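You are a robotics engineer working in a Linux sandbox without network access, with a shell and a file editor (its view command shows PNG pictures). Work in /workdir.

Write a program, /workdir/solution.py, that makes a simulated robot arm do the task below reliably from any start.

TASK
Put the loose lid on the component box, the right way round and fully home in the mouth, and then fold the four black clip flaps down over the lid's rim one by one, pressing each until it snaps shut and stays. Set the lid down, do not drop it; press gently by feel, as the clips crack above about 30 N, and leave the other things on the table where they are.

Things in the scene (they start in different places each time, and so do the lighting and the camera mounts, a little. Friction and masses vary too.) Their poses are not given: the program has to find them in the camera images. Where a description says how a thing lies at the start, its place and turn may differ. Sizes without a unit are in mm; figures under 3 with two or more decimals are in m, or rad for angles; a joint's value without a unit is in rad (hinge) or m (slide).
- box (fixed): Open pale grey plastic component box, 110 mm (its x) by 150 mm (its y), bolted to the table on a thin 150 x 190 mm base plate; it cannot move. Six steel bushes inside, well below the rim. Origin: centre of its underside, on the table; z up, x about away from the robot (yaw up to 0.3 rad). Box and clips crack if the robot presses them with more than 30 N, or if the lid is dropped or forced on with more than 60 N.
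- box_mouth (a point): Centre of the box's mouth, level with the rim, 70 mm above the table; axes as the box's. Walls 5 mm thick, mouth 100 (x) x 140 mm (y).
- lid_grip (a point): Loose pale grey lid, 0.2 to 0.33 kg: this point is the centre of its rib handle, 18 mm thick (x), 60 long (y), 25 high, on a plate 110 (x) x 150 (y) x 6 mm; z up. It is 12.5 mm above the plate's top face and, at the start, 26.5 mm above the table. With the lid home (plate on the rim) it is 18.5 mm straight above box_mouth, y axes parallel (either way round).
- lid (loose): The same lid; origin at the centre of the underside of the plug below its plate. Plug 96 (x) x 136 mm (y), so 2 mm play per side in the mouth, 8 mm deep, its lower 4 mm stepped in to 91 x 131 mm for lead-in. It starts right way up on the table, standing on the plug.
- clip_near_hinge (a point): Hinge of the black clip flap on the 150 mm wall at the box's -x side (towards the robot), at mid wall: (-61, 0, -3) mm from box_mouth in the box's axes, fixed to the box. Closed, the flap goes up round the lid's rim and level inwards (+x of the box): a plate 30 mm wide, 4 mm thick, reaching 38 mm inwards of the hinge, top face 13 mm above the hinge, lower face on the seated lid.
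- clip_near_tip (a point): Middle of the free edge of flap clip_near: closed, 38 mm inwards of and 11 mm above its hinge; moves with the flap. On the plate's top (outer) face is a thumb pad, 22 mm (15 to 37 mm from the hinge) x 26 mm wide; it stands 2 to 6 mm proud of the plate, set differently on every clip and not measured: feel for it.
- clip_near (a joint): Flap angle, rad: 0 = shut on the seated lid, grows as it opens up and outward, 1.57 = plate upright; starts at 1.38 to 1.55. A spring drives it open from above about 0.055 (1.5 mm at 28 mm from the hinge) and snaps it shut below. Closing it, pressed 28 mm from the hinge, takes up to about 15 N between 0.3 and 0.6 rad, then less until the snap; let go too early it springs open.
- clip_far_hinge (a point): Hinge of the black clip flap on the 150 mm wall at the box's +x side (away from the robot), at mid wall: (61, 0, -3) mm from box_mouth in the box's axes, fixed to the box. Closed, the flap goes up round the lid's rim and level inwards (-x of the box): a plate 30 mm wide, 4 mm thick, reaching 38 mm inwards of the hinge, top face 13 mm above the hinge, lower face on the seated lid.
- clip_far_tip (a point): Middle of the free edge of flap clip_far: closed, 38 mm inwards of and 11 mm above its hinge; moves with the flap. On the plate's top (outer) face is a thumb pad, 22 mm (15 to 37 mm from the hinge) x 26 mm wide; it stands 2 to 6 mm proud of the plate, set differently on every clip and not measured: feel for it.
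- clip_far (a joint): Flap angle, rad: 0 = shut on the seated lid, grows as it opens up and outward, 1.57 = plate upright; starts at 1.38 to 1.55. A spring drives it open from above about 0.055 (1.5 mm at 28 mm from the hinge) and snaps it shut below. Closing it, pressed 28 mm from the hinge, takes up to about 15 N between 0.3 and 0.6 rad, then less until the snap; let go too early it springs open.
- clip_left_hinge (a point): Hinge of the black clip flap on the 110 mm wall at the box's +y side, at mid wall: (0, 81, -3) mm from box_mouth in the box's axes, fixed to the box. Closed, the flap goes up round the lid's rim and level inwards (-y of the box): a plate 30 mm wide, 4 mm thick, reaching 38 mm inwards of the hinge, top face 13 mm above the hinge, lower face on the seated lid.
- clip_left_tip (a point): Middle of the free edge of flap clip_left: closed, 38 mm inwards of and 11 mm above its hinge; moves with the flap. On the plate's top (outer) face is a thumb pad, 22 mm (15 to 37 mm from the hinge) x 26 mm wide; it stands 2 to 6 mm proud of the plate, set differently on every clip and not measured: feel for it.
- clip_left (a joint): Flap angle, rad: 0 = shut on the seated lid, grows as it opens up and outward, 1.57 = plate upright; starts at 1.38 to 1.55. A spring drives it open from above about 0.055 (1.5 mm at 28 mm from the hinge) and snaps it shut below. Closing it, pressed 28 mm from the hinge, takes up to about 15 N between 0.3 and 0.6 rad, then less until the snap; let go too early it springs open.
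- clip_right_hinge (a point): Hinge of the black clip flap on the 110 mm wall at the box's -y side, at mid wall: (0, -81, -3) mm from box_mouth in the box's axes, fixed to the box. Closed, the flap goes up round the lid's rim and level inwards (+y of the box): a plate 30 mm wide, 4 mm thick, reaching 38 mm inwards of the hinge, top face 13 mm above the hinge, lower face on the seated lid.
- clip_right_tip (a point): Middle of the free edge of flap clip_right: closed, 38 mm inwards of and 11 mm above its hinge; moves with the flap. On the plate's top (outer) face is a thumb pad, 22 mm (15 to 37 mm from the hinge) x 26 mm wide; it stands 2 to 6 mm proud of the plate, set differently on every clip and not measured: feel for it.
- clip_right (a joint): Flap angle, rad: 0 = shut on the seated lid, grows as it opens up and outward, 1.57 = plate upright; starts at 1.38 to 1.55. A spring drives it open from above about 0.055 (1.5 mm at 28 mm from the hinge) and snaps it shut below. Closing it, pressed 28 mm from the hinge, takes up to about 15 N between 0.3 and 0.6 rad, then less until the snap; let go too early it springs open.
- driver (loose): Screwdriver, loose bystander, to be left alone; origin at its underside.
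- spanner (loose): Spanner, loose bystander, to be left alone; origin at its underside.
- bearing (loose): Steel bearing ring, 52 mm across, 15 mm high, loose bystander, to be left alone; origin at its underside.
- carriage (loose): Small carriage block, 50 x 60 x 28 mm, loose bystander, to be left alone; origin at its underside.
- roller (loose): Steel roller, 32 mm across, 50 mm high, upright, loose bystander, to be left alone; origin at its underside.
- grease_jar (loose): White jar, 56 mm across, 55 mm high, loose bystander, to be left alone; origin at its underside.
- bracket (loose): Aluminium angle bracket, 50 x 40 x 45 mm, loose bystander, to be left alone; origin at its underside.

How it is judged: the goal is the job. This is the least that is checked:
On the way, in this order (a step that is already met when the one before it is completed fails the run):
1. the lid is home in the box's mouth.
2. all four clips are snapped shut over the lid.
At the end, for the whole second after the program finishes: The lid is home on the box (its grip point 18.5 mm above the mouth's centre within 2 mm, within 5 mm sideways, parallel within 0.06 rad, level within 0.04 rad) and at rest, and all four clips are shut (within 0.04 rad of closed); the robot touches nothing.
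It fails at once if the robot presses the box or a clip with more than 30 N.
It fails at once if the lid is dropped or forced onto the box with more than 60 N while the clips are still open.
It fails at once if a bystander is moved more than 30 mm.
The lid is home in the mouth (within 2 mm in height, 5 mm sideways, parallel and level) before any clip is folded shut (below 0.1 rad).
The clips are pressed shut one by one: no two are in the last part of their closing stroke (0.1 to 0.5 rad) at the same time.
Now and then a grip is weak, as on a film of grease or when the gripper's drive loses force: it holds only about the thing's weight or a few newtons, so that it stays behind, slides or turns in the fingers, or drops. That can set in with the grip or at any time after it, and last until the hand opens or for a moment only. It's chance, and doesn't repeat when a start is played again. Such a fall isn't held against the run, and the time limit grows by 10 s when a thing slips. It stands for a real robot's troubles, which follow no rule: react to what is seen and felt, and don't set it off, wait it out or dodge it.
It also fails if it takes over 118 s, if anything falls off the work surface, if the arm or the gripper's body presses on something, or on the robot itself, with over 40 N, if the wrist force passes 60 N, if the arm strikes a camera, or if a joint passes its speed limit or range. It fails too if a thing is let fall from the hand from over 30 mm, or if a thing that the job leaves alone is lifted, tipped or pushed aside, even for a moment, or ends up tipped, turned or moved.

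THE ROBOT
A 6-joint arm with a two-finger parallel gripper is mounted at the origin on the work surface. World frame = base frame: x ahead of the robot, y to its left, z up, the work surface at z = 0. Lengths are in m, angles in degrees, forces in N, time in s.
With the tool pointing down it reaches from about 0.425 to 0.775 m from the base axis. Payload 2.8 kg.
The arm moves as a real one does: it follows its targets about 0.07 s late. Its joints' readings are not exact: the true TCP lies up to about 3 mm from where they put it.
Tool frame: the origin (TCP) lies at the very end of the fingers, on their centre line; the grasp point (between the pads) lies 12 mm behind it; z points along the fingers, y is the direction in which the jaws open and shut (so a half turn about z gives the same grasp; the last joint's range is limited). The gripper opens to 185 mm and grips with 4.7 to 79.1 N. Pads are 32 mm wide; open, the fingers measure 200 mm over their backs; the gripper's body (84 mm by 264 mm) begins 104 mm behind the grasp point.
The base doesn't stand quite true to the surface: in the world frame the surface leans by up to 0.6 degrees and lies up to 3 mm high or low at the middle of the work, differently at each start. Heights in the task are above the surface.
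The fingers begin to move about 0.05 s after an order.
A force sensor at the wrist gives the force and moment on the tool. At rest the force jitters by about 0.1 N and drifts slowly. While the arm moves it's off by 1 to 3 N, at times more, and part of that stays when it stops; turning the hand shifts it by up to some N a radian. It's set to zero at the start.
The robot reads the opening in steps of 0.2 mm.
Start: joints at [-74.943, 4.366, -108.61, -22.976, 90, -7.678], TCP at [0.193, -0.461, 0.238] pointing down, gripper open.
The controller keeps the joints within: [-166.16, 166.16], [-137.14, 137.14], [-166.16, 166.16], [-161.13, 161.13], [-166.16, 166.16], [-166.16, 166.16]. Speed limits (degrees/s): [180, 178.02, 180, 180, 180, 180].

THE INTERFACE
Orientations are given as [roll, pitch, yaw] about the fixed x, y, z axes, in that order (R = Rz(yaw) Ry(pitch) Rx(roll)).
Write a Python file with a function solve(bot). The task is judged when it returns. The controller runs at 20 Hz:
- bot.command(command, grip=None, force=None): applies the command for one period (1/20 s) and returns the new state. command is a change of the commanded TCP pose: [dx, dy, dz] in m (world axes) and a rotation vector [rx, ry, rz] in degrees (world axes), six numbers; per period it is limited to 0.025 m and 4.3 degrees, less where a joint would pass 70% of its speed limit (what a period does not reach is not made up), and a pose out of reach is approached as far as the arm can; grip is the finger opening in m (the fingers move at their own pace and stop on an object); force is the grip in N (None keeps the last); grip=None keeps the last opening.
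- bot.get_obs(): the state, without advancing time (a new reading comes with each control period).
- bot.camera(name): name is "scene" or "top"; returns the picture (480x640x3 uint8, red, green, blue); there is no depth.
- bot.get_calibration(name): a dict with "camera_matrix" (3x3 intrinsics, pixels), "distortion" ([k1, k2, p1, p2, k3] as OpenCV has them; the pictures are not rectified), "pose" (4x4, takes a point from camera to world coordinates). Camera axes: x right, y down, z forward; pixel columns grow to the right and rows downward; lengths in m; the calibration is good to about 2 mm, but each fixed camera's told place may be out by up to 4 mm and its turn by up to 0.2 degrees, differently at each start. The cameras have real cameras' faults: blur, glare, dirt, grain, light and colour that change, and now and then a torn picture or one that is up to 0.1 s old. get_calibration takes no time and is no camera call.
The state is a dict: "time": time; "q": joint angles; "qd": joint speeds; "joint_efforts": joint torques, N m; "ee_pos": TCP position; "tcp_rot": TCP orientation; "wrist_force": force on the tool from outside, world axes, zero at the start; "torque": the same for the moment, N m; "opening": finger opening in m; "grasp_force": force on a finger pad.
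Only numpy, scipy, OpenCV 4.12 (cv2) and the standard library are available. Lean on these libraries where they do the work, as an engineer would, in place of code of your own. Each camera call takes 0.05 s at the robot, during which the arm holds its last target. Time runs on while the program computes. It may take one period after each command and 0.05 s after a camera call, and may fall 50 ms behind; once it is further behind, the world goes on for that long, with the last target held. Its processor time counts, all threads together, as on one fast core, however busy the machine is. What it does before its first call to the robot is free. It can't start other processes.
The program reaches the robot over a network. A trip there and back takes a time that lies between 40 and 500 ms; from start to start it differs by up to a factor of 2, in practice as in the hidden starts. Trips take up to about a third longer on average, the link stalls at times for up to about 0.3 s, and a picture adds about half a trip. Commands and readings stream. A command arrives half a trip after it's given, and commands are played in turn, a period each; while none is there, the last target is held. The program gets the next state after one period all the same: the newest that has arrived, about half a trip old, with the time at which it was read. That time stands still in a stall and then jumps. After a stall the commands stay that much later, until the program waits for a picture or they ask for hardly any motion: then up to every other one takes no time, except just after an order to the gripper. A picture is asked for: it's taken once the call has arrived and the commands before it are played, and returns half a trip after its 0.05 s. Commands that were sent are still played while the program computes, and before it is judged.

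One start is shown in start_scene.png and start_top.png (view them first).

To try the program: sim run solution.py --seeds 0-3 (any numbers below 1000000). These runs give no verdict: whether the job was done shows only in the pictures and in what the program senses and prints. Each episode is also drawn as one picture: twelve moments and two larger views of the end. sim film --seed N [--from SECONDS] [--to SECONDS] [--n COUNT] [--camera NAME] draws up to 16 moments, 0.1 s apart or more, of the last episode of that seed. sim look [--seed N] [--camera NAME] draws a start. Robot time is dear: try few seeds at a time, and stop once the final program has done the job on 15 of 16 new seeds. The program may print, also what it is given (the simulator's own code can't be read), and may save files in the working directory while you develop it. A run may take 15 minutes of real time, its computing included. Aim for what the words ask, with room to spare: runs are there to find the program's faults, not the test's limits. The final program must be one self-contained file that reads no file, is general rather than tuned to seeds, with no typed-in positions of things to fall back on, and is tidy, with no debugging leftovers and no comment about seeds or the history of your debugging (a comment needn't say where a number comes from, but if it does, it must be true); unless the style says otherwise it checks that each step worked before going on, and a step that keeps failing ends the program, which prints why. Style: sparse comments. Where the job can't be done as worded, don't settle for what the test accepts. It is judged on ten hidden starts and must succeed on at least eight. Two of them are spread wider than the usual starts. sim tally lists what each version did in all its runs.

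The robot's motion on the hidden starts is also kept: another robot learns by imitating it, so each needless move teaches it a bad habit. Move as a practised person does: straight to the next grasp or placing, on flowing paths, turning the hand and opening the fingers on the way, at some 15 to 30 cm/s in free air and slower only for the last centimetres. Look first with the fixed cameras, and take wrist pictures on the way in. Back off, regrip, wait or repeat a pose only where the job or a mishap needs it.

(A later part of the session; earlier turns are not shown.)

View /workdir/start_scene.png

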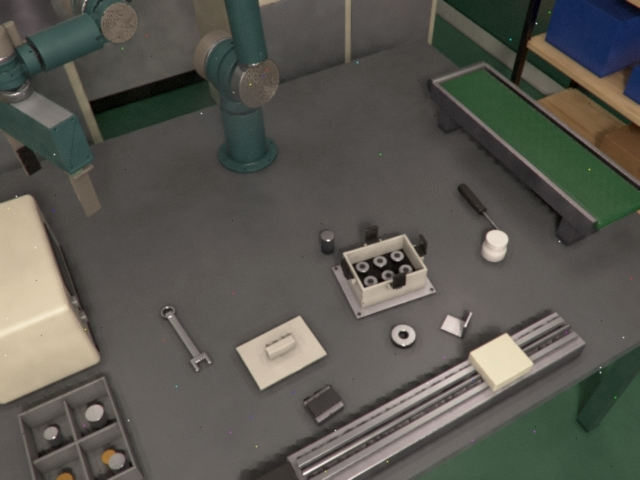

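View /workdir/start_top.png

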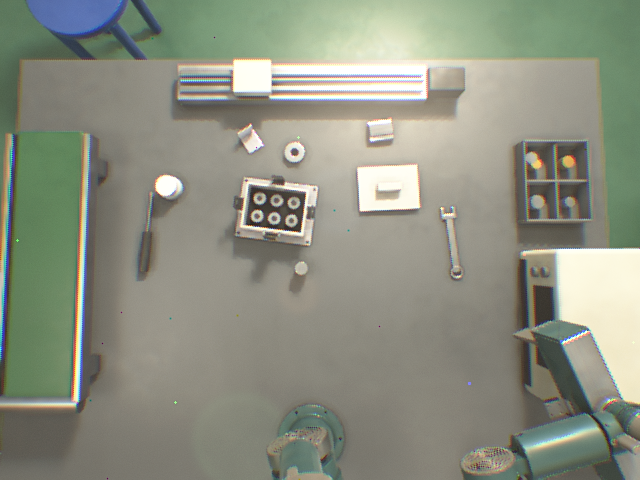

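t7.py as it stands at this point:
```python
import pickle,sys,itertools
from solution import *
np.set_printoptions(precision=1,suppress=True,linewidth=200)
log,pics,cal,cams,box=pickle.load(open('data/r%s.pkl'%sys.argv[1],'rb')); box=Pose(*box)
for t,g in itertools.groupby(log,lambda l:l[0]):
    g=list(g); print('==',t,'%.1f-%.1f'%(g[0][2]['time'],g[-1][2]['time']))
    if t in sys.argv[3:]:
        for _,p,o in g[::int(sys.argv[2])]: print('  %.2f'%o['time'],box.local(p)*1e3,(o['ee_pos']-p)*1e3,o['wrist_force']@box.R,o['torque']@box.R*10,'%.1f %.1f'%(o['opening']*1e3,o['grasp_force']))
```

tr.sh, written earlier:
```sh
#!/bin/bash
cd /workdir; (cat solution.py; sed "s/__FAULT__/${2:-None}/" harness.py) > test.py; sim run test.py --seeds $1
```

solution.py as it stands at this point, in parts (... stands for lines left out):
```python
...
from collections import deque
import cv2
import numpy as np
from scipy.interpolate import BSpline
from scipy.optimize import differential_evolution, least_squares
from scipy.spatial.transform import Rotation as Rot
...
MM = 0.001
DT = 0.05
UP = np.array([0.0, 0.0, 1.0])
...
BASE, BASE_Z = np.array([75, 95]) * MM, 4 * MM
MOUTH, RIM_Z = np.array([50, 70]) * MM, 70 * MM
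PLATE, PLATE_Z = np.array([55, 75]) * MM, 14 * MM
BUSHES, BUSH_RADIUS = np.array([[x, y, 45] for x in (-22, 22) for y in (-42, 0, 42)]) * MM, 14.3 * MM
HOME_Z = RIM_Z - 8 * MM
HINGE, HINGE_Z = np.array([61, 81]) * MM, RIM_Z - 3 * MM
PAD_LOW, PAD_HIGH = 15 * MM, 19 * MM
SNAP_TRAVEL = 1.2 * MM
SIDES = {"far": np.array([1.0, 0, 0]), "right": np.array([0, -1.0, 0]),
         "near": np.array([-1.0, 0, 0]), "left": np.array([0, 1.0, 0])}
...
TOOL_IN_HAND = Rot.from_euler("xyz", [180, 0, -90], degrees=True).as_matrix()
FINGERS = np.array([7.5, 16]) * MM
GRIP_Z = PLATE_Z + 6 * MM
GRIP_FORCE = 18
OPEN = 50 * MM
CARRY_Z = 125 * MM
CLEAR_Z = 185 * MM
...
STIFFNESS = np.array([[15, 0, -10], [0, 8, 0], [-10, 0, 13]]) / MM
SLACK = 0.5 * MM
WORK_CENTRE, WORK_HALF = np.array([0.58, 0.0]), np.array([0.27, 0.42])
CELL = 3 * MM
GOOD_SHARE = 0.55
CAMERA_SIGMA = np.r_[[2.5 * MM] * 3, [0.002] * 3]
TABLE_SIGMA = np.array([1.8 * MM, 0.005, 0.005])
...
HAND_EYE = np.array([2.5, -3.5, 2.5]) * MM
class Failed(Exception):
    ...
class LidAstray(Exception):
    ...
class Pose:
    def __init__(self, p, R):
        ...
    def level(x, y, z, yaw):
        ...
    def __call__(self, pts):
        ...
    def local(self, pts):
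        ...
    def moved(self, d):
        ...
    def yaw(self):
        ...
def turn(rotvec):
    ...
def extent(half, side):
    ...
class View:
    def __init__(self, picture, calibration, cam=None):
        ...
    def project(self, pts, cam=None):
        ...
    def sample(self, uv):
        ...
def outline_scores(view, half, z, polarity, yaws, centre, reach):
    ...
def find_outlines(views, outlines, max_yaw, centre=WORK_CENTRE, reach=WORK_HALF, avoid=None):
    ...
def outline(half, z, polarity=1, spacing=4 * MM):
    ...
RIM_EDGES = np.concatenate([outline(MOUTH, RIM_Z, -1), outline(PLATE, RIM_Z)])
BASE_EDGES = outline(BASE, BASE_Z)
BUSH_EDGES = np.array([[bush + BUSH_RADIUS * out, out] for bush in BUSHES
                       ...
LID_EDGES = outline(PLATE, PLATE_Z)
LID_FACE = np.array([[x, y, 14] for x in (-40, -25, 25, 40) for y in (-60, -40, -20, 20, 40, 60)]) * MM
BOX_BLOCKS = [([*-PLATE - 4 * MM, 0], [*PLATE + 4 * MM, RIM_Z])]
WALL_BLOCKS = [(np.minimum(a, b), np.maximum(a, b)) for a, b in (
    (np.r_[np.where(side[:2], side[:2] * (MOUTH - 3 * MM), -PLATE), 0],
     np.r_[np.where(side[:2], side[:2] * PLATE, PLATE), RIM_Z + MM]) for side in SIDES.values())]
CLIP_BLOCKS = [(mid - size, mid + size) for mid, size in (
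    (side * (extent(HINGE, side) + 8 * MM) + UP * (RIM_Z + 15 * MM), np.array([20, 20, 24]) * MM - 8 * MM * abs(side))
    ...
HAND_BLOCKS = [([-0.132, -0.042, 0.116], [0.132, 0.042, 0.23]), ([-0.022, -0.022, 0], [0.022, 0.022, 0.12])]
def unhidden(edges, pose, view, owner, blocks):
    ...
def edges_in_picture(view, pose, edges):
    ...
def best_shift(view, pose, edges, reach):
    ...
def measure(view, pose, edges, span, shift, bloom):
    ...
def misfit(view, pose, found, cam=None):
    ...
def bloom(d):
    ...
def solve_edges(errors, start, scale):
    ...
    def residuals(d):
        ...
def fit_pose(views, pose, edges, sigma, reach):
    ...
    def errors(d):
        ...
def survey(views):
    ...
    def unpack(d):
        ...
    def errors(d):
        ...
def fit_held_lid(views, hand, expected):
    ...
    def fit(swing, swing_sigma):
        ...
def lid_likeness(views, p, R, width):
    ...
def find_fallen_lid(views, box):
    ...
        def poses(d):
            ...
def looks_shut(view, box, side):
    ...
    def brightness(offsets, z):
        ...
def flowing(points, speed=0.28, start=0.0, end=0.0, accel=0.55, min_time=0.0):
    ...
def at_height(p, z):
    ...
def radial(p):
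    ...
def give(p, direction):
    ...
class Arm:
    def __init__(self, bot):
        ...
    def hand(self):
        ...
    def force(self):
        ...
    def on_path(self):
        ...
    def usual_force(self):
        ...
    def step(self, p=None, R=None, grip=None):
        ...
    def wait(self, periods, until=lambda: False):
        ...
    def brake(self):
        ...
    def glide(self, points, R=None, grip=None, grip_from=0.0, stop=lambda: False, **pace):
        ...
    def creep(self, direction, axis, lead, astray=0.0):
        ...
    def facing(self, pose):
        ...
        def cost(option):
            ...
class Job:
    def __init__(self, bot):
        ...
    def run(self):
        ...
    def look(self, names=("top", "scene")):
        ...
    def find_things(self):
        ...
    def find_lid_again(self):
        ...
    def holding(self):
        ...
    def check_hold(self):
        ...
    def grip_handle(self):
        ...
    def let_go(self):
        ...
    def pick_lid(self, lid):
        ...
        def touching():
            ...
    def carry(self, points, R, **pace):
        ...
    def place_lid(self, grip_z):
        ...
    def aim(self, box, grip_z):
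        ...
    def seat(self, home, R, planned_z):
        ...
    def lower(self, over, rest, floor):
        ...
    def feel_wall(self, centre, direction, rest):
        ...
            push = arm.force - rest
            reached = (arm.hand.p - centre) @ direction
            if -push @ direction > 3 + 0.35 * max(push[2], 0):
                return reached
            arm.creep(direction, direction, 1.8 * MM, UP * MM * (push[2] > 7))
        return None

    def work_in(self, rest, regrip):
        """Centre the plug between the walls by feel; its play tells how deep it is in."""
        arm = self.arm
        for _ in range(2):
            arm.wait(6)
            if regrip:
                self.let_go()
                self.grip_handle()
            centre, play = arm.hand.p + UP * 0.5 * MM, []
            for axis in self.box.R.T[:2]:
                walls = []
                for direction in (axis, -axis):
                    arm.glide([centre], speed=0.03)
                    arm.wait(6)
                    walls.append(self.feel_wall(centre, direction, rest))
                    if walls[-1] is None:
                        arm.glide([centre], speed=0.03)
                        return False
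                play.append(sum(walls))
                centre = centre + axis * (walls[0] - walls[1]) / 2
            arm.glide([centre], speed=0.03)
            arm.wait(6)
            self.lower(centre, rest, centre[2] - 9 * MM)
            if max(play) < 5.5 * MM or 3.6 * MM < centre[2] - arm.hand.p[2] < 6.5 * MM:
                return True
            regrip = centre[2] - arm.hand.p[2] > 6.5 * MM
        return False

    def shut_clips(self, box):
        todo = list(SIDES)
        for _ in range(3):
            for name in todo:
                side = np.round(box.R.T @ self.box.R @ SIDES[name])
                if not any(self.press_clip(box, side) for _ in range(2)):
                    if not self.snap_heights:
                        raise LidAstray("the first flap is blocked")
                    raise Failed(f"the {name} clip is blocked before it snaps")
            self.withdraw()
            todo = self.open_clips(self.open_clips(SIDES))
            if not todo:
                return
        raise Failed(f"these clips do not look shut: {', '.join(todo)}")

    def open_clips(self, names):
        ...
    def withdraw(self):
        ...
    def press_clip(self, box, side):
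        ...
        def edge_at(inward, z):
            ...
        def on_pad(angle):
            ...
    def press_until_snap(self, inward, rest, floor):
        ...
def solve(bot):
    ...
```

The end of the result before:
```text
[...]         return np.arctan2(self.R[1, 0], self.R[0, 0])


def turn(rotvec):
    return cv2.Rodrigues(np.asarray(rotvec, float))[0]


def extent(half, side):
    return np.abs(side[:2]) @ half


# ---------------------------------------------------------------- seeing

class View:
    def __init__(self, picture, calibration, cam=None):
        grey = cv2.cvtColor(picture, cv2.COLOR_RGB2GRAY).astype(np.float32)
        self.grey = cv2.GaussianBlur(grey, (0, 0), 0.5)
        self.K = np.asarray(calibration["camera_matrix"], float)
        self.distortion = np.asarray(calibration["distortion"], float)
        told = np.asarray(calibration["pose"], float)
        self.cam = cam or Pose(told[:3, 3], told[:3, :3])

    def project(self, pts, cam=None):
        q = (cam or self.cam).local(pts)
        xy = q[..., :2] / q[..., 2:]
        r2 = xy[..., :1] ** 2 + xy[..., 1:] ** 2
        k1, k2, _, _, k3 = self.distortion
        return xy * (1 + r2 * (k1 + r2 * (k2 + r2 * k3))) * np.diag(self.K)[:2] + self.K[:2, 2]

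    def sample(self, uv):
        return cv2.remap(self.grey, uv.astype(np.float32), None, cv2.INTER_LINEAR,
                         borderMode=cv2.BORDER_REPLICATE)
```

```bash
cd /workdir; python3 t7.py 52469 4 carry seat lower feel_wall | awk '$1=="==" || ($1>6 && $1<11.6) || ($1>15 && $1<16.5)|| ($1>20 && $1<25.5)' | head -90
```

```text
== pick_lid 1.0-5.4
== grip_handle 5.5-5.9
== carry 6.0-8.0
  6.18 [-47.2 305.9  36.6] [  0.3  -0.3 -15.5] [-0.6  0.3  0.8] [ 1.5 -0.6  0.2] 18.0 18.0
  6.38 [-47.2 305.8  73.9] [ -2.6  -1.6 -50.7] [ 0.1  0.  -4.5] [ 0.2  0.  -0. ] 18.0 18.0
  6.54 [-47.2 305.8 112.3] [ -4.6  -2.4 -68.6] [-0.6 -0.3 -3.1] [ 0.4 -0.3 -0. ] 18.0 18.0
  6.72 [-46.1 300.5 131.7] [ -4.    3.3 -50. ] [-0.9  0.8 -1.9] [ 0.3 -0.2  0. ] 18.0 18.0
  6.97 [-39.6 267.9 142.7] [ -4.6  37.3 -20.2] [-0.7 -0.1 -1. ] [ 0.3 -0.2 -0.2] 18.0 18.0
  7.17 [-29.2 216.1 147.7] [-10.6  84.7 -20.7] [-0.7  1.5 -4.1] [ 1.8  0.8 -0.1] 18.0 18.0
  7.37 [-18.4 162.1 148.6] [ -6.5 110.9  -2.4] [-0.3  1.4 -1.2] [ 1.6 -0.1  0.1] 18.0 18.0
  7.57 [ -8.3 111.7 147.8] [ -7.5 109.1   3. ] [ 0.3 -0.2 -3.3] [ 0.2 -0.1 -0. ] 18.0 18.0
  7.78 [ -2.1  80.5 146.6] [-6.4 80.6  4.2] [ 0.8 -0.4 -2.6] [ 0.1 -0.  -0.1] 18.0 18.0
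  7.97 [ -0.   70.  146.2] [-3.  41.9  3.8] [ 0.6 -0.9 -3.3] [-0.8 -0.2 -0.2] 18.0 18.0
== aim 8.0-8.2
== carry 9.0-10.0
  8.96 [  0.   69.  146.2] [0.2 0.2 0.8] [-0.4 -0.  -2.5] [ 0.2 -0.  -0.1] 18.0 18.0
  9.15 [  0.7  54.  145.9] [ 1.2 15.2  1.1] [-0.2  0.1 -2.6] [ 0.2 -0.2 -0.2] 18.0 18.0
  9.36 [  2.   21.5 143.7] [ 2.3 38.1  1.9] [-0.7  0.9 -2.7] [ 1.2 -0.1 -0.1] 18.0 18.0
  9.55 [  2.9  -0.7 136.8] [ 1.7 31.4  6.5] [ 0.3 -0.6 -3. ] [ 0.2 -0.3 -0.1] 18.0 18.0
  9.78 [  3.   -1.8 120.5] [ 0.9  1.5 20.2] [-0.  -1.9 -1.9] [-1.9 -0.5  0. ] 18.0 18.0
  9.97 [ 2.9 -1.8 98.9] [ 1.  -1.5 28.3] [-0.1 -0.3 -1.8] [-0.4 -0.  -0.1] 18.0 18.0
== seat 10.1-10.5
  10.07 [ 2.9 -1.8 94.9] [ 0.7 -1.4 19.2] [-0.4  0.  -2.2] [ 0.  -0.2 -0.1] 18.0 18.0
  10.10 [ 2.9 -1.8 89.9] [ 0.3 -1.4 20.7] [-0.5  0.3 -2.8] [ 0.2 -0.1 -0.1] 18.0 18.0
  10.47 [ 2.9 -1.8 87.6] [ 0.3 -1.4  8. ] [-0.4 -0.3 -2.2] [0.1 0.4 0. ] 18.0 18.0
== lower 10.5-10.7
  10.51 [ 2.9 -1.8 87.5] [ 0.9 -1.5  8. ] [ 0.2 -0.4 -2. ] [ 0.1 -0.5 -0. ] 18.0 18.0
== carry 10.7-11.9
  10.72 [ 2.9 -1.8 93.4] [ 1.9 -0.8 -1.6] [-3.8  4.6 14.1] [10.6 10.  -2.4] 18.0 18.0
  10.92 [  2.9  -1.8 108.6] [  2.3  -0.9 -16.8] [ 4.4  2.9 10.3] [ 7.6 -7.3 -1.4] 18.0 18.0
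  11.08 [  3.   -1.9 135.9] [ -2.   -0.2 -42.1] [ 7.   0.4 -5.1] [  0.3 -20.   -1.8] 18.0 18.1
  11.32 [  2.6   6.7 148.1] [ -3.6  -8.5 -28.8] [ 0.1 -0.3 -2.7] [ 0.1  0.1 -0.1] 18.0 17.9
  11.52 [  1.3  39.2 149.5] [ -3.8 -40.6  -7.3] [ 0.  -1.1 -2.6] [-1.3 -0.3 -0. ] 18.0 17.9
== aim 11.9-12.1
== carry 12.7-13.7
== seat 13.8-14.2
== lower 14.2-16.3
  15.01 [ 3.4  2.9 92.9] [ 0.1 -0.4  1.7] [-0.3 -0.  -2.7] [ 0.1 -0.2 -0.1] 18.0 17.9
  15.22 [ 3.4  2.8 91.8] [ 0.2 -0.3  2.2] [-0.2  0.1 -2.3] [ 0.1  0.  -0.1] 18.0 17.9
  15.43 [ 3.4  2.7 90.9] [ 0.1 -0.2  1.8] [-0.3  0.1 -2.4] [ 0.  -0.1 -0.1] 18.0 17.9
  15.62 [ 3.4  2.6 89.9] [ 0.2 -0.1  2.2] [-0.5  0.  -2.4] [ 0.   0.2 -0.1] 18.0 17.9
  15.81 [ 3.4  2.5 89.2] [ 0.5 -0.1  2.1] [-0.5 -0.1  0.6] [ 1.8  2.1 -0. ] 18.0 18.0
  16.02 [ 3.4  2.5 88.5] [ 0.6 -0.1  2.2] [-0.3 -0.8  1.3] [0.9 0.7 0.1] 18.0 18.0
  16.22 [ 3.4  2.6 87.8] [ 0.6 -0.1  2.2] [-1.4  0.   4.8] [ 2.9  2.5 -0.1] 18.0 18.0
== work_in 16.3-16.6
== let_go 16.6-16.9
== grip_handle 17.0-17.3
== work_in 17.3-17.7
== feel_wall 17.8-18.6
== work_in 18.7-19.1
== feel_wall 19.1-20.0
== work_in 20.0-20.5
== feel_wall 20.5-24.5
  20.52 [ 3.3  2.9 89.6] [-0.5 -1.   2. ] [-1.6 -0.1  2.5] [ 0.2  2.1 -0.1] 18.0 18.0
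  20.52 [ 3.3  3.2 89.6] [-0.5 -1.3  2. ] [-1.6 -0.1  2.5] [ 0.2  2.1 -0.1] 18.0 18.0
  20.92 [ 3.3  3.5 89.6] [-0.  -1.8  0.9] [-1.5 -0.1  2.4] [-0.   2.  -0.2] 18.0 18.0
  21.12 [ 3.3  3.7 89.6] [-0.  -2.   0.8] [-1.6 -0.1  2.5] [ 0.1  1.9 -0.2] 18.0 18.0
  21.31 [ 3.3  3.9 89.6] [ 0.1 -1.6  0.8] [-0.4 -0.7  1.5] [-1.8 -0.4 -0.2] 18.0 18.0
  21.51 [ 3.3  4.4 89.6] [ 0.1 -1.6  0.8] [-0.  -1.9  0.7] [-4.4 -1.  -0.6] 18.0 18.0
  21.73 [ 3.3  4.9 89.6] [ 0.  -1.5  0.8] [ 0.  -1.9  0.3] [-4.5 -1.7 -0.9] 18.0 18.0
  21.91 [ 3.3  5.5 89.6] [-0.1 -1.5  0.7] [ 0.5 -1.9  1. ] [-4.2 -2.8 -1. ] 18.0 18.0
  22.08 [ 3.3  6.1 89.6] [-0.1 -1.6  0.7] [ 0.4 -2.   0.4] [-4.4 -2.5 -1.1] 18.0 18.0
  22.32 [ 3.3  6.7 89.6] [-0.1 -1.4  0.7] [ 0.3 -2.1  0.1] [-4.5 -2.5 -1. ] 18.0 18.0
  22.52 [ 3.3  7.5 89.6] [-0.1 -1.4  0.7] [-0.9 -1.8 -0.4] [-4.5  1.2 -0.9] 18.0 18.0
  22.72 [ 3.3  8.2 89.6] [-0.1 -1.4  0.8] [-1.1 -2.1 -0.3] [-4.3  1.5 -0.7] 18.0 18.0
  22.89 [ 3.3  8.9 89.6] [-0.  -1.5  0.8] [-1.3 -1.9  1. ] [-4.1  2.1 -0.6] 18.0 18.0
  23.12 [ 3.3  9.4 89.6] [ 0.1 -1.3  0.7] [-0.9 -1.9  0.4] [-4.7  0.5 -0.5] 18.0 18.0
  23.32 [ 3.3 10.3 89.6] [ 0.1 -1.5  0.8] [-0.1 -2.1  0. ] [-4.6 -1.1 -0.5] 18.0 18.0
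  23.52 [ 3.3 11.  89.6] [ 0.  -1.4  0.8] [ 0.3 -1.9  0.1] [-4.5 -1.8 -0.9] 18.0 18.0
  23.70 [ 3.3 11.7 89.6] [ 0.  -1.5  0.8] [ 0.3 -2.1  0.2] [-4.7 -2.2 -1. ] 18.0 18.0
  23.89 [ 3.3 12.4 89.6] [-0.  -1.4  0.8] [-0.5 -1.9  0.1] [-4.5 -0.4 -1.1] 18.0 18.0
  24.11 [ 3.3 13.2 89.6] [-0.  -1.5  0.8] [ 0.4 -2.1 -0. ] [-4.4 -2.4 -1.1] 18.0 18.0
  24.31 [ 3.3 13.9 89.6] [-0.1 -1.5  0.8] [ 0.4 -1.9  0.1] [-4.6 -2.5 -1.1] 18.0 18.0
  24.49 [ 3.3 14.7 89.6] [-0.  -1.5  0.7] [-1.4 -1.5  1.4] [-3.6  1.6 -0.9] 18.0 18.0
== work_in 24.5-25.0
== carry 25.1-25.6
  25.06 [ 3.3  2.6 90.3] [ 1.1  6.8 -0.1] [-1.   1.7  0.1] [ 4.7  0.8 -0.9] 18.0 18.0
  25.24 [  3.3   2.5 106.5] [  0.7   0.9 -16.2] [-0.9  1.9  0.1] [ 4.1  1.  -0.9] 18.0 18.0
  25.47 [  3.4   2.5 135.4] [ -2.1   0.3 -37.5] [ 2.  -0.1 -2.5] [-0.2 -5.2 -1. ] 17.8 18.0
== find_lid_again 25.7-27.1
== pick_lid 28.8-33.1
== grip_handle 33.1-33.6
== carry 33.6-34.8
== aim 34.8-35.0
== carry 35.6-36.6
== seat 36.6-37.1
== lower 37.1-39.2
== work_in 39.3-39.6
== let_go 39.6-39.9
== grip_handle 40.0-40.4
```

```bash
cd /workdir; python3 - <<'E'
s=open('solution.py').read()
a=s.index('    def work_in');b=s.index('    def shut_clips')
s=s[:a]+'''    def feel_mouth(self, rest):
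        """The middle between the walls and the plug's largest play; None if a wall is not felt."""
        arm = self.arm
        centre, play = arm.hand.p + UP * 0.5 * MM, 0
        arm.glide([centre], speed=0.03)
        for axis in self.box.R.T[:2]:
            walls = []
            for direction in (axis, -axis):
                arm.wait(6)
                walls.append(self.feel_wall(centre, direction, rest))
                if len(walls) == 2 and walls[1] is not None:
                    centre, play = centre + axis * (walls[0] - walls[1]) / 2, max(play, sum(walls))
                arm.glide([centre], speed=0.03)
                if walls[-1] is None:
                    return centre, None
        return centre, play

    def work_in(self, rest, regrip):
        """Centre the plug by feel and lower it; its play or its fall shows that it is home."""
        arm = self.arm
        for _ in range(3):
            arm.wait(6)
            if regrip:
                self.let_go()
                self.grip_handle()
            centre, play = self.feel_mouth(rest)
            arm.wait(6)
            if play is None:
                if regrip:
                    return False
                regrip = True
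                continue
            self.lower(centre, rest, centre[2] - 9 * MM)
            fall = centre[2] - arm.hand.p[2]
            if play < 5.5 * MM or 3.6 * MM < fall < 6.5 * MM:
                return True
            regrip = fall > 6.5 * MM
        return False

'''+s[b:]
s=s.replace('''            if play is None:
                if regrip:
                    return False
                regrip = True
                continue
''','''            if play is None:
                regrip = True
                continue
''').replace("largest play; None if a wall is not felt","largest play, which is None if a wall is not felt")
s=s.replace('''        """Centre the plug by feel and lower it; its play or its fall shows that it is home."""
        arm = self.arm
        for _ in range(3):''','''        """Centre the plug by feel and lower it; its play or its fall shows that it is home."""
        arm = self.arm
        for _ in range(2):''')
open('solution.py','w').write(s)
E
awk 'length>120' solution.py; ./tr.sh 34-35 "('aim',[(-3.2,0,0),(0,-3.4,0)])" | grep -v -e drawn -e survey -e fit_held; sim run solution.py --seeds 100-107; sim run solution.py --seeds 108-115
```

```text
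seed 34: ran (42.28 s, 0.37 s of it while the program computed)
  peaks (forces smoothed over 0.04 s; joint_speed as a share of its limit): {'wrist_N': 14.95, 'joint_speed': 0.35}
  printed:
      aim home-planned [-0.39 -1.11  1.06] gz 21.1
    inject aim [-3.2  0.   0. ]
      lower touch 2.07 end [ 0.84 -0.56  1.85] t=10.3
      feel_wall 7.2
      feel_wall 1.5
      feel_wall 5.4
      feel_wall 3.5
      lower touch -3.57 end [ 0.35  0.41 -3.93] t=21.9
      work_in True t=21.9
    DONE
      pads [14.73 18.47 15.77 14.66] [['l', 7, 29], ['l', 8, 41], ['p', 5, 40], ['p', 6, 15], ['p', 4, 26], ['p', 8, 38]] file 56120
seed 35: ran (52.93 s, 0.44 s of it while the program computed)
  peaks (forces smoothed over 0.04 s; joint_speed as a share of its limit): {'wrist_N': 12.72, 'joint_speed': 0.34}
  printed:
      aim home-planned [ 0.5   0.86 -0.21] gz 21.2
    inject aim [ 0.  -3.4  0. ]
      lower touch 3.17 end [ 0.79 -0.3   2.38] t=12.7
      feel_wall 1.8
      feel_wall 2.4
      feel_wall 6.2
      feel_wall 0.1
      lower touch -1.36 end [ 0.05  0.39 -3.38] t=24.8
      feel_wall 1.1
      feel_wall 2.5
      feel_wall 2.6
      feel_wall 1.1
      lower touch -0.35 end [ 1.03 -1.77 -0.48] t=33.5
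      work_in True t=33.5
    DONE
      pads [15.57 16.96 18.92 18.26] [['l', 3, 33], ['l', 10, 42], ['l', 13, 22], ['p', 5, 41], ['p', 5, 24], ['p', 4, 14], ['p', 4, 21]] file 58527
2 run
seed 100: ran (44.28 s, 0.53 s of it while the program computed)
  peaks (forces smoothed over 0.04 s; joint_speed as a share of its limit): {'wrist_N': 19.42, 'joint_speed': 0.26}
  printed:
    The lid is home and all four clips are shut.
seed 101: ran (45.56 s, 0.38 s of it while the program computed)
  peaks (forces smoothed over 0.04 s; joint_speed as a share of its limit): {'wrist_N': 16.18, 'joint_speed': 0.29}
  printed:
    The lid is home and all four clips are shut.
seed 102: ran (33.43 s, 0.59 s of it while the program computed)
  peaks (forces smoothed over 0.04 s; joint_speed as a share of its limit): {'wrist_N': 11.33, 'joint_speed': 0.3}
  printed:
    The lid is home and all four clips are shut.
seed 103: ran (31.82 s, 0.51 s of it while the program computed)
  peaks (forces smoothed over 0.04 s; joint_speed as a share of its limit): {'wrist_N': 12.4, 'joint_speed': 0.26}
  printed:
    The lid is home and all four clips are shut.
seed 104: ran (30.46 s, 0.44 s of it while the program computed)
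  peaks (forces smoothed over 0.04 s; joint_speed as a share of its limit): {'wrist_N': 8.01, 'joint_speed': 0.29}
  printed:
    The lid is home and all four clips are shut.
seed 105: ran (32.4 s, 0.58 s of it while the program computed)
  peaks (forces smoothed over 0.04 s; joint_speed as a share of its limit): {'wrist_N': 7.7, 'joint_speed': 0.32}
  printed:
    The lid is home and all four clips are shut.
seed 106: ran (32.69 s, 0.47 s of it while the program computed)
  peaks (forces smoothed over 0.04 s; joint_speed as a share of its limit): {'wrist_N': 24.47, 'joint_speed': 0.29}
  printed:
    The lid is home and all four clips are shut.
seed 107: ran (34.68 s, 0.42 s of it while the program computed)
  peaks (forces smoothed over 0.04 s; joint_speed as a share of its limit): {'wrist_N': 10.18, 'joint_speed': 0.36}
  printed:
    The lid is home and all four clips are shut.
seed 100 drawn, picture: /workdir/pics/film_71_100.png
seed 101 drawn, picture: /workdir/pics/film_71_101.png
seed 102 drawn, picture: /workdir/pics/film_71_102.png
seed 103 drawn, picture: /workdir/pics/film_71_103.png
seed 104 drawn, picture: /workdir/pics/film_71_104.png
seed 105 drawn, picture: /workdir/pics/film_71_105.png
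seed 106 drawn, picture: /workdir/pics/film_71_106.png
seed 107 drawn, picture: /workdir/pics/film_71_107.png
8 run
seed 108: ran (31.66 s, 0.45 s of it while the program computed)
  peaks (forces smoothed over 0.04 s; joint_speed as a share of its limit): {'wrist_N': 9.77, 'joint_speed': 0.43}
  printed:
    The lid is home and all four clips are shut.
seed 109: ran (34.13 s, 0.52 s of it while the program computed)
  peaks (forces smoothed over 0.04 s; joint_speed as a share of its limit): {'wrist_N': 8.65, 'joint_speed': 0.3}
  printed:
    The lid is home and all four clips are shut.
seed 110: ran (31.63 s, 0.48 s of it while the program computed)
  peaks (forces smoothed over 0.04 s; joint_speed as a share of its limit): {'wrist_N': 12.1, 'joint_speed': 0.29}
  printed:
    The lid is home and all four clips are shut.
seed 111: ran (31.49 s, 0.46 s of it while the program computed)
  peaks (forces smoothed over 0.04 s; joint_speed as a share of its limit): {'wrist_N': 7.5, 'joint_speed': 0.35}
  printed:
    The lid is home and all four clips are shut.
seed 112: ran (31.57 s, 0.43 s of it while the program computed)
  peaks (forces smoothed over 0.04 s; joint_speed as a share of its limit): {'wrist_N': 9.6, 'joint_speed': 0.35}
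  printed:
    The lid is home and all four clips are shut.
seed 113: ran (31.89 s, 0.52 s of it while the program computed)
  peaks (forces smoothed over 0.04 s; joint_speed as a share of its limit): {'wrist_N': 11.78, 'joint_speed': 0.28}
  printed:
    The lid is home and all four clips are shut.
seed 114: ran (32.71 s, 0.43 s of it while the program computed)
  peaks (forces smoothed over 0.04 s; joint_speed as a share of its limit): {'wrist_N': 10.15, 'joint_speed': 0.33}
  printed:
    The lid is home and all four clips are shut.
seed 115: ran (33.88 s, 0.47 s of it while the program computed)
  peaks (forces smoothed over 0.04 s; joint_speed as a share of its limit): {'wrist_N': 7.03, 'joint_speed': 0.31}
  printed:
    The lid is home and all four clips are shut.
seed 108 drawn, picture: /workdir/pics/film_79_108.png
seed 109 drawn, picture: /workdir/pics/film_79_109.png
seed 110 drawn, picture: /workdir/pics/film_79_110.png
seed 111 drawn, picture: /workdir/pics/film_79_111.png
seed 112 drawn, picture: /workdir/pics/film_79_112.png
seed 113 drawn, picture: /workdir/pics/film_79_113.png
seed 114 drawn, picture: /workdir/pics/film_79_114.png
seed 115 drawn, picture: /workdir/pics/film_79_115.png
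8 run
```

```bash
cd /workdir; python3 - <<'E'
import cv2,numpy as np,glob
T=[];B=[]
for s in range(100,116):
    im=cv2.imread(glob.glob(f'pics/film_7[19]_{s}.png')[0])
    t=cv2.resize(im[675+130:675+350,600+120:600+520],None,fx=1.25,fy=1.25,interpolation=cv2.INTER_CUBIC);cv2.putText(t,str(s),(5,20),0,.7,(0,255,255),2);T.append(t)
    a,b=im[:225,:300],im[450:675,900:1200]
    B.append(cv2.resize(np.clip(cv2.absdiff(a,b)*3.,0,255).astype('u1')[60:210,50:290],(480,300),interpolation=cv2.INTER_CUBIC))
for n,L in(('z',T),('z2',B)): cv2.imwrite(n+'.png',np.vstack([np.hstack(L[i:i+4]) for i in range(0,16,4)]))
E
sim film --seed 100 --from 9 --to 26 --n 12; sim film --seed 101 --from 9 --to 26 --n 12; sim tally | tail -12
```

View /workdir/z.png

View /workdir/z2.png

```text
picture: /workdir/pics/part_0_100.png
picture: /workdir/pics/part_1_101.png
version 3, exp2.py: 4 runs, on seeds 0-3; peak wrist force 61 N, highest fall 0 mm, largest shift of a thing to be left alone 0 mm
version 4, test.py: 4 runs, on seeds 0-3; peak wrist force 16 N, highest fall 0 mm, largest shift of a thing to be left alone 0 mm
version 5, test.py: 8 runs, on seeds 4-11; peak wrist force 15 N, highest fall 1 mm, largest shift of a thing to be left alone 0 mm
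version 6, test.py: 3 runs, on seeds 9-11; peak wrist force 19 N, highest fall 0 mm, largest shift of a thing to be left alone 0 mm
version 7, test.py: 4 runs, on seeds 12-15; peak wrist force 12 N, highest fall 28 mm, largest shift of a thing to be left alone 0 mm
version 8, test.py: 8 runs, on seeds 16-23; peak wrist force 21 N, highest fall 0 mm, largest shift of a thing to be left alone 0 mm
version 9, test.py: 8 runs, on seeds 24-31; peak wrist force 14 N, highest fall 0 mm, largest shift of a thing to be left alone 0 mm
version 10, test.py: 4 runs, on seeds 32-35; peak wrist force 48 N, highest fall 0 mm, largest shift of a thing to be left alone 0 mm
version 11, test.py: 3 runs, on seeds 36-38; peak wrist force 10 N, highest fall 66 mm, largest shift of a thing to be left alone 18 mm
version 12, test.py: 4 runs, on seeds 32-35; peak wrist force 34 N, highest fall 0 mm, largest shift of a thing to be left alone 0 mm
version 13, test.py: 2 runs, on seeds 34-35; peak wrist force 15 N, highest fall 0 mm, largest shift of a thing to be left alone 0 mm
version 14, solution.py as it stands: 16 runs, on seeds 100-115; peak wrist force 24 N, highest fall 0 mm, largest shift of a thing to be left alone 0 mm
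```

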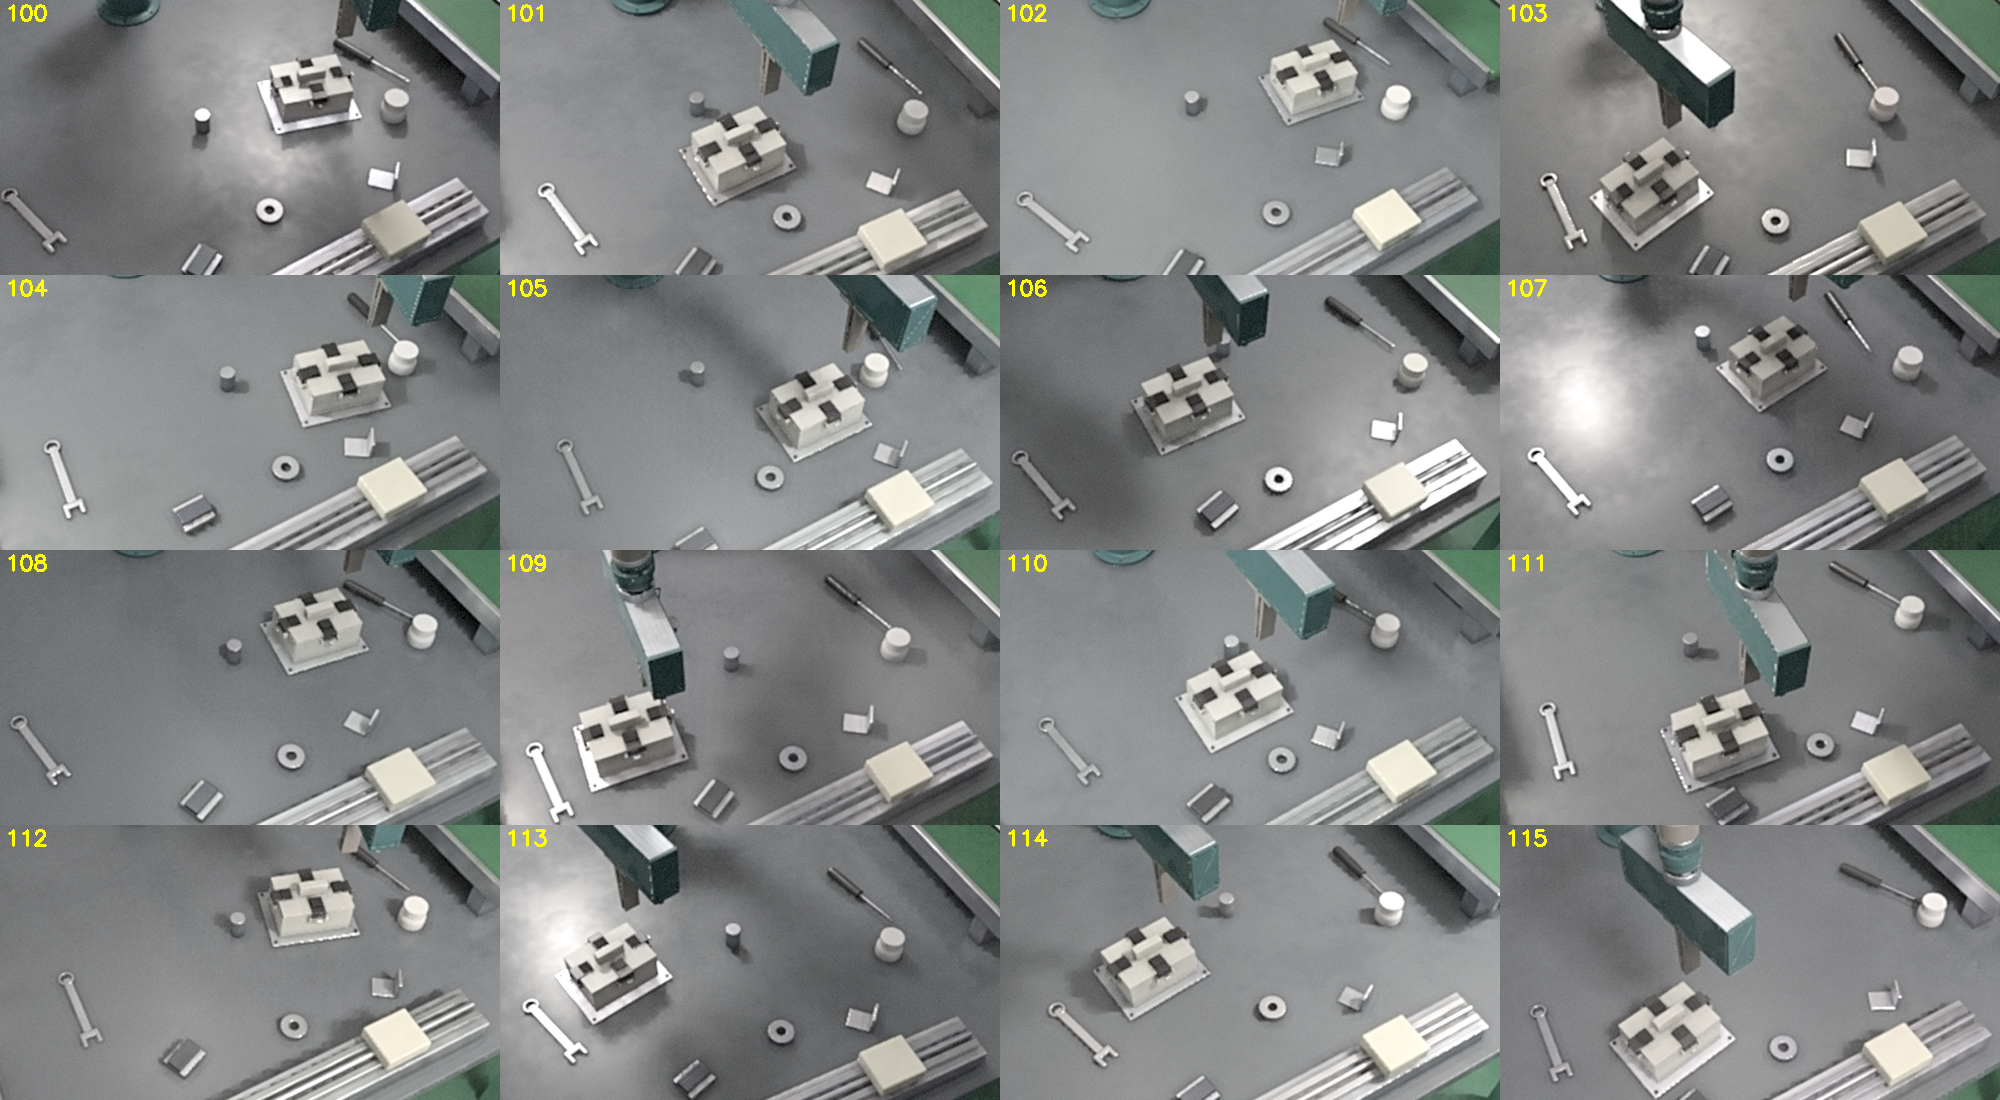

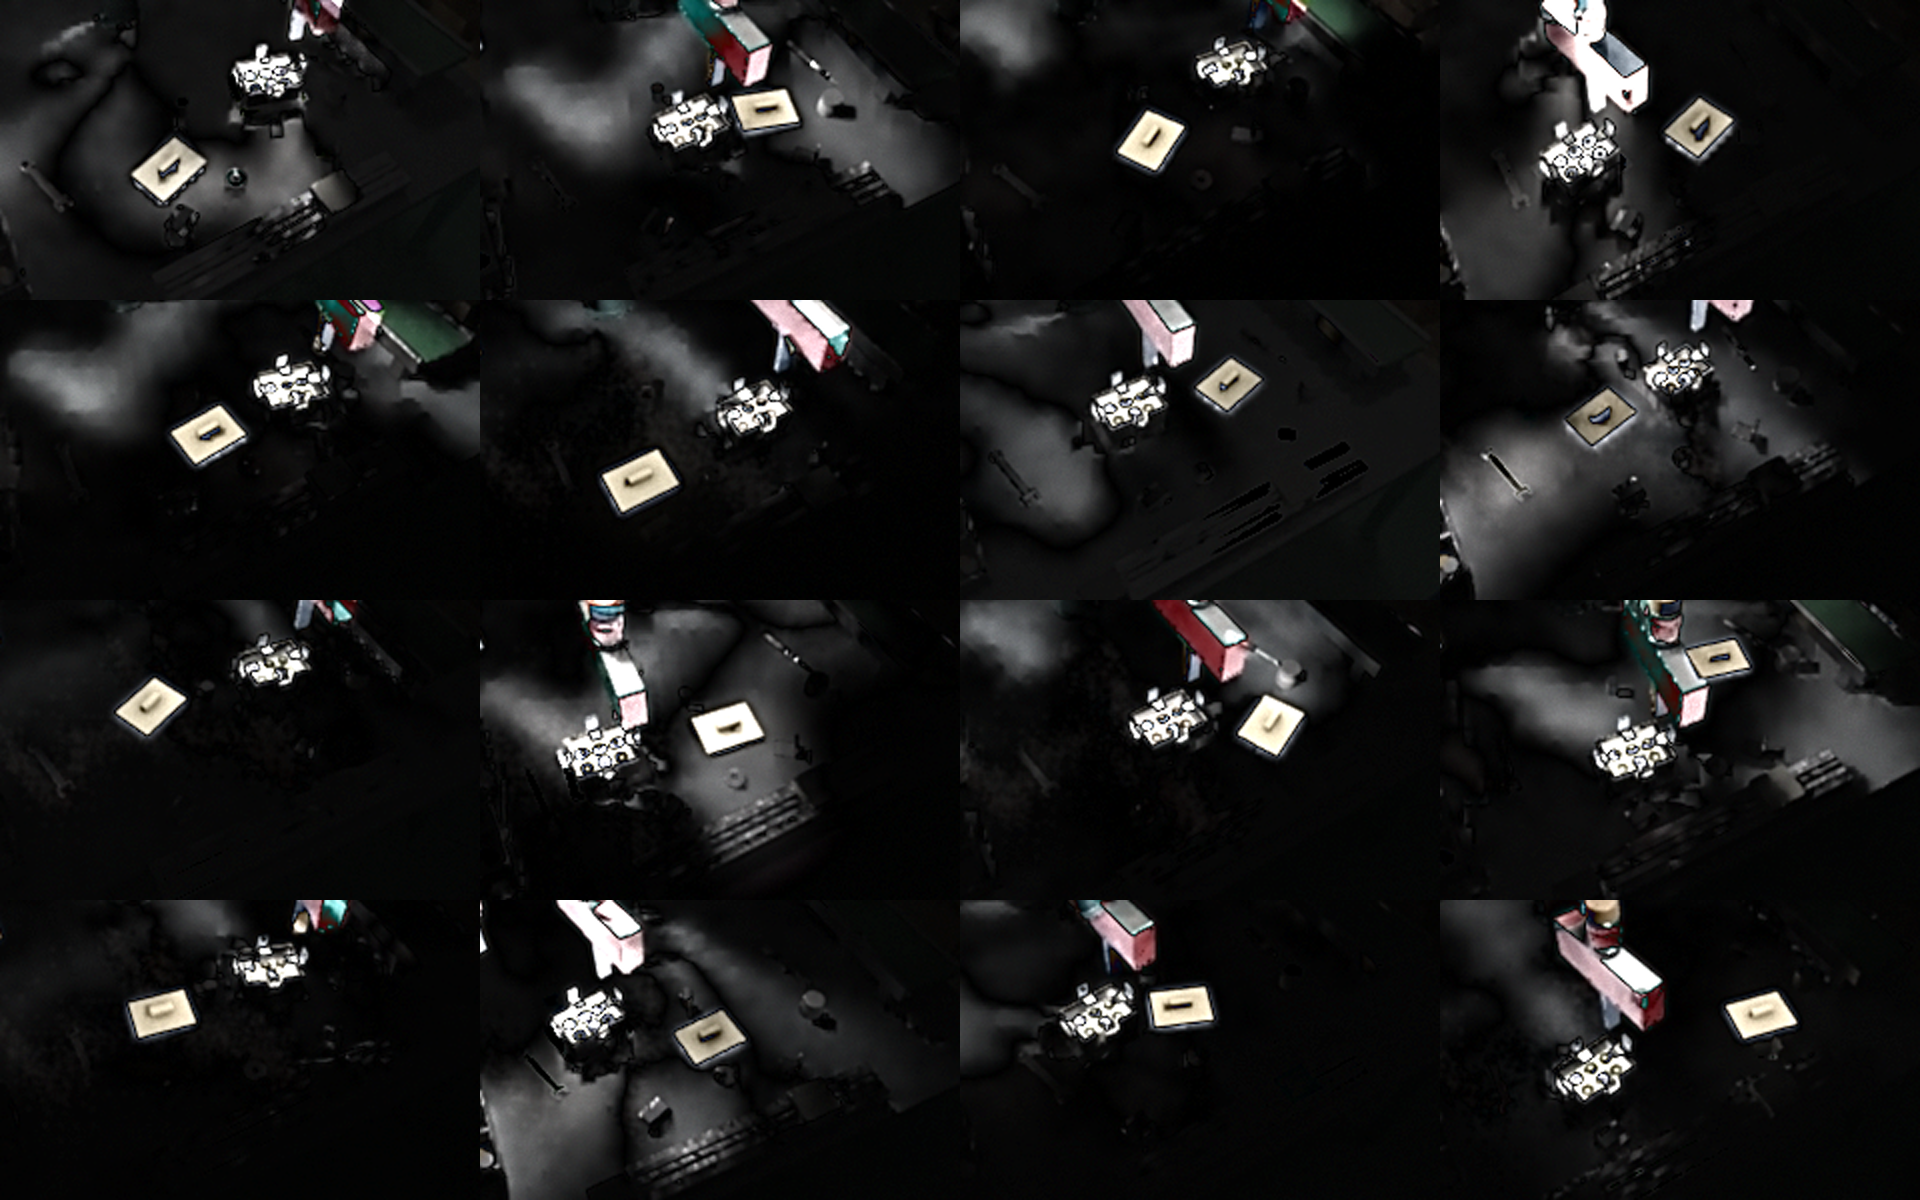

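```bash
cd /workdir; sim film --seed 37 --from 7.5 --to 20 --n 16 --camera top; ls -t pics | head -1; cp pics/$(ls -t pics | head -1) z3.png; python3 -c "
import cv2,numpy as np
cv2.imwrite('z.png',np.vstack([cv2.imread('pics/part_0_100.png'),cv2.imread('pics/part_1_101.png')]))"
```

View /workdir/z3.png

View /workdir/z.png

```text
picture: /workdir/pics/part_2_37.png
part_2_37.png
```

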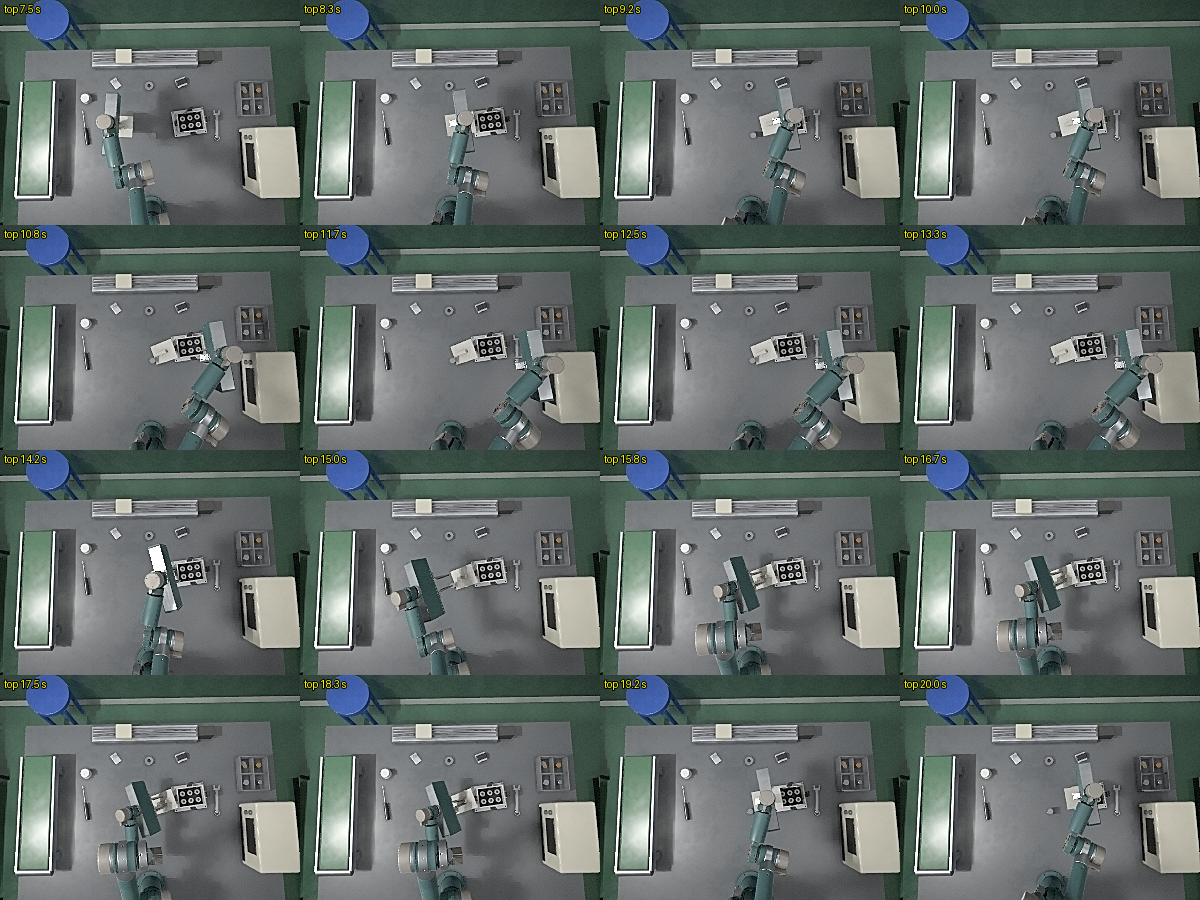

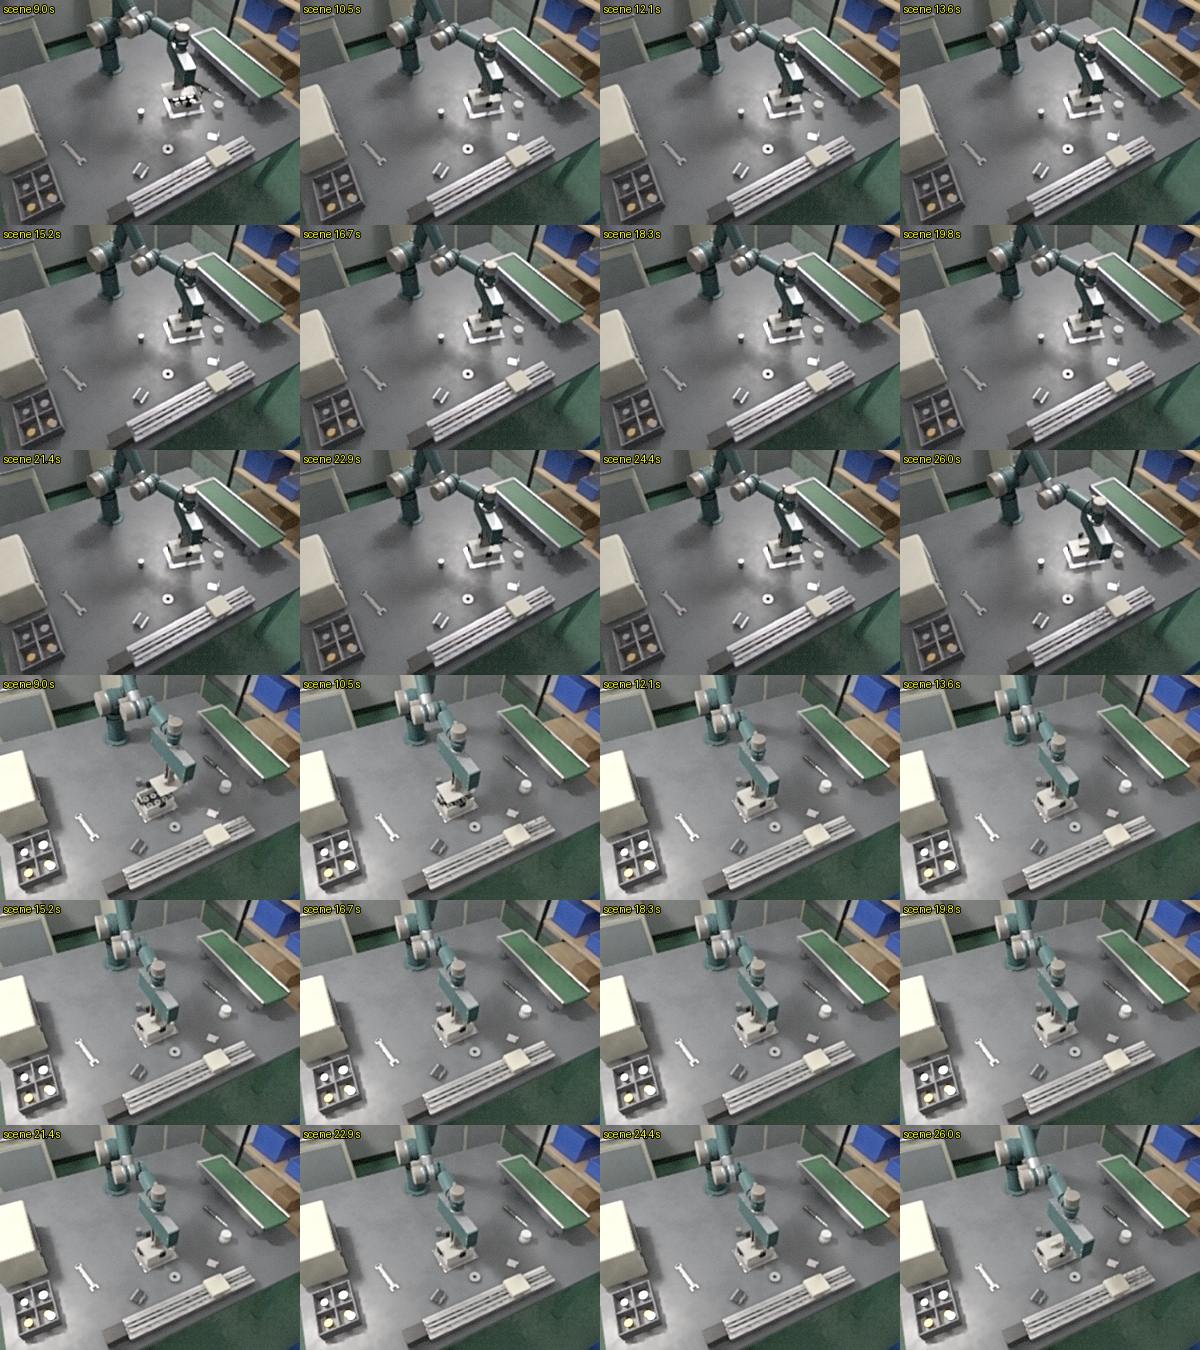

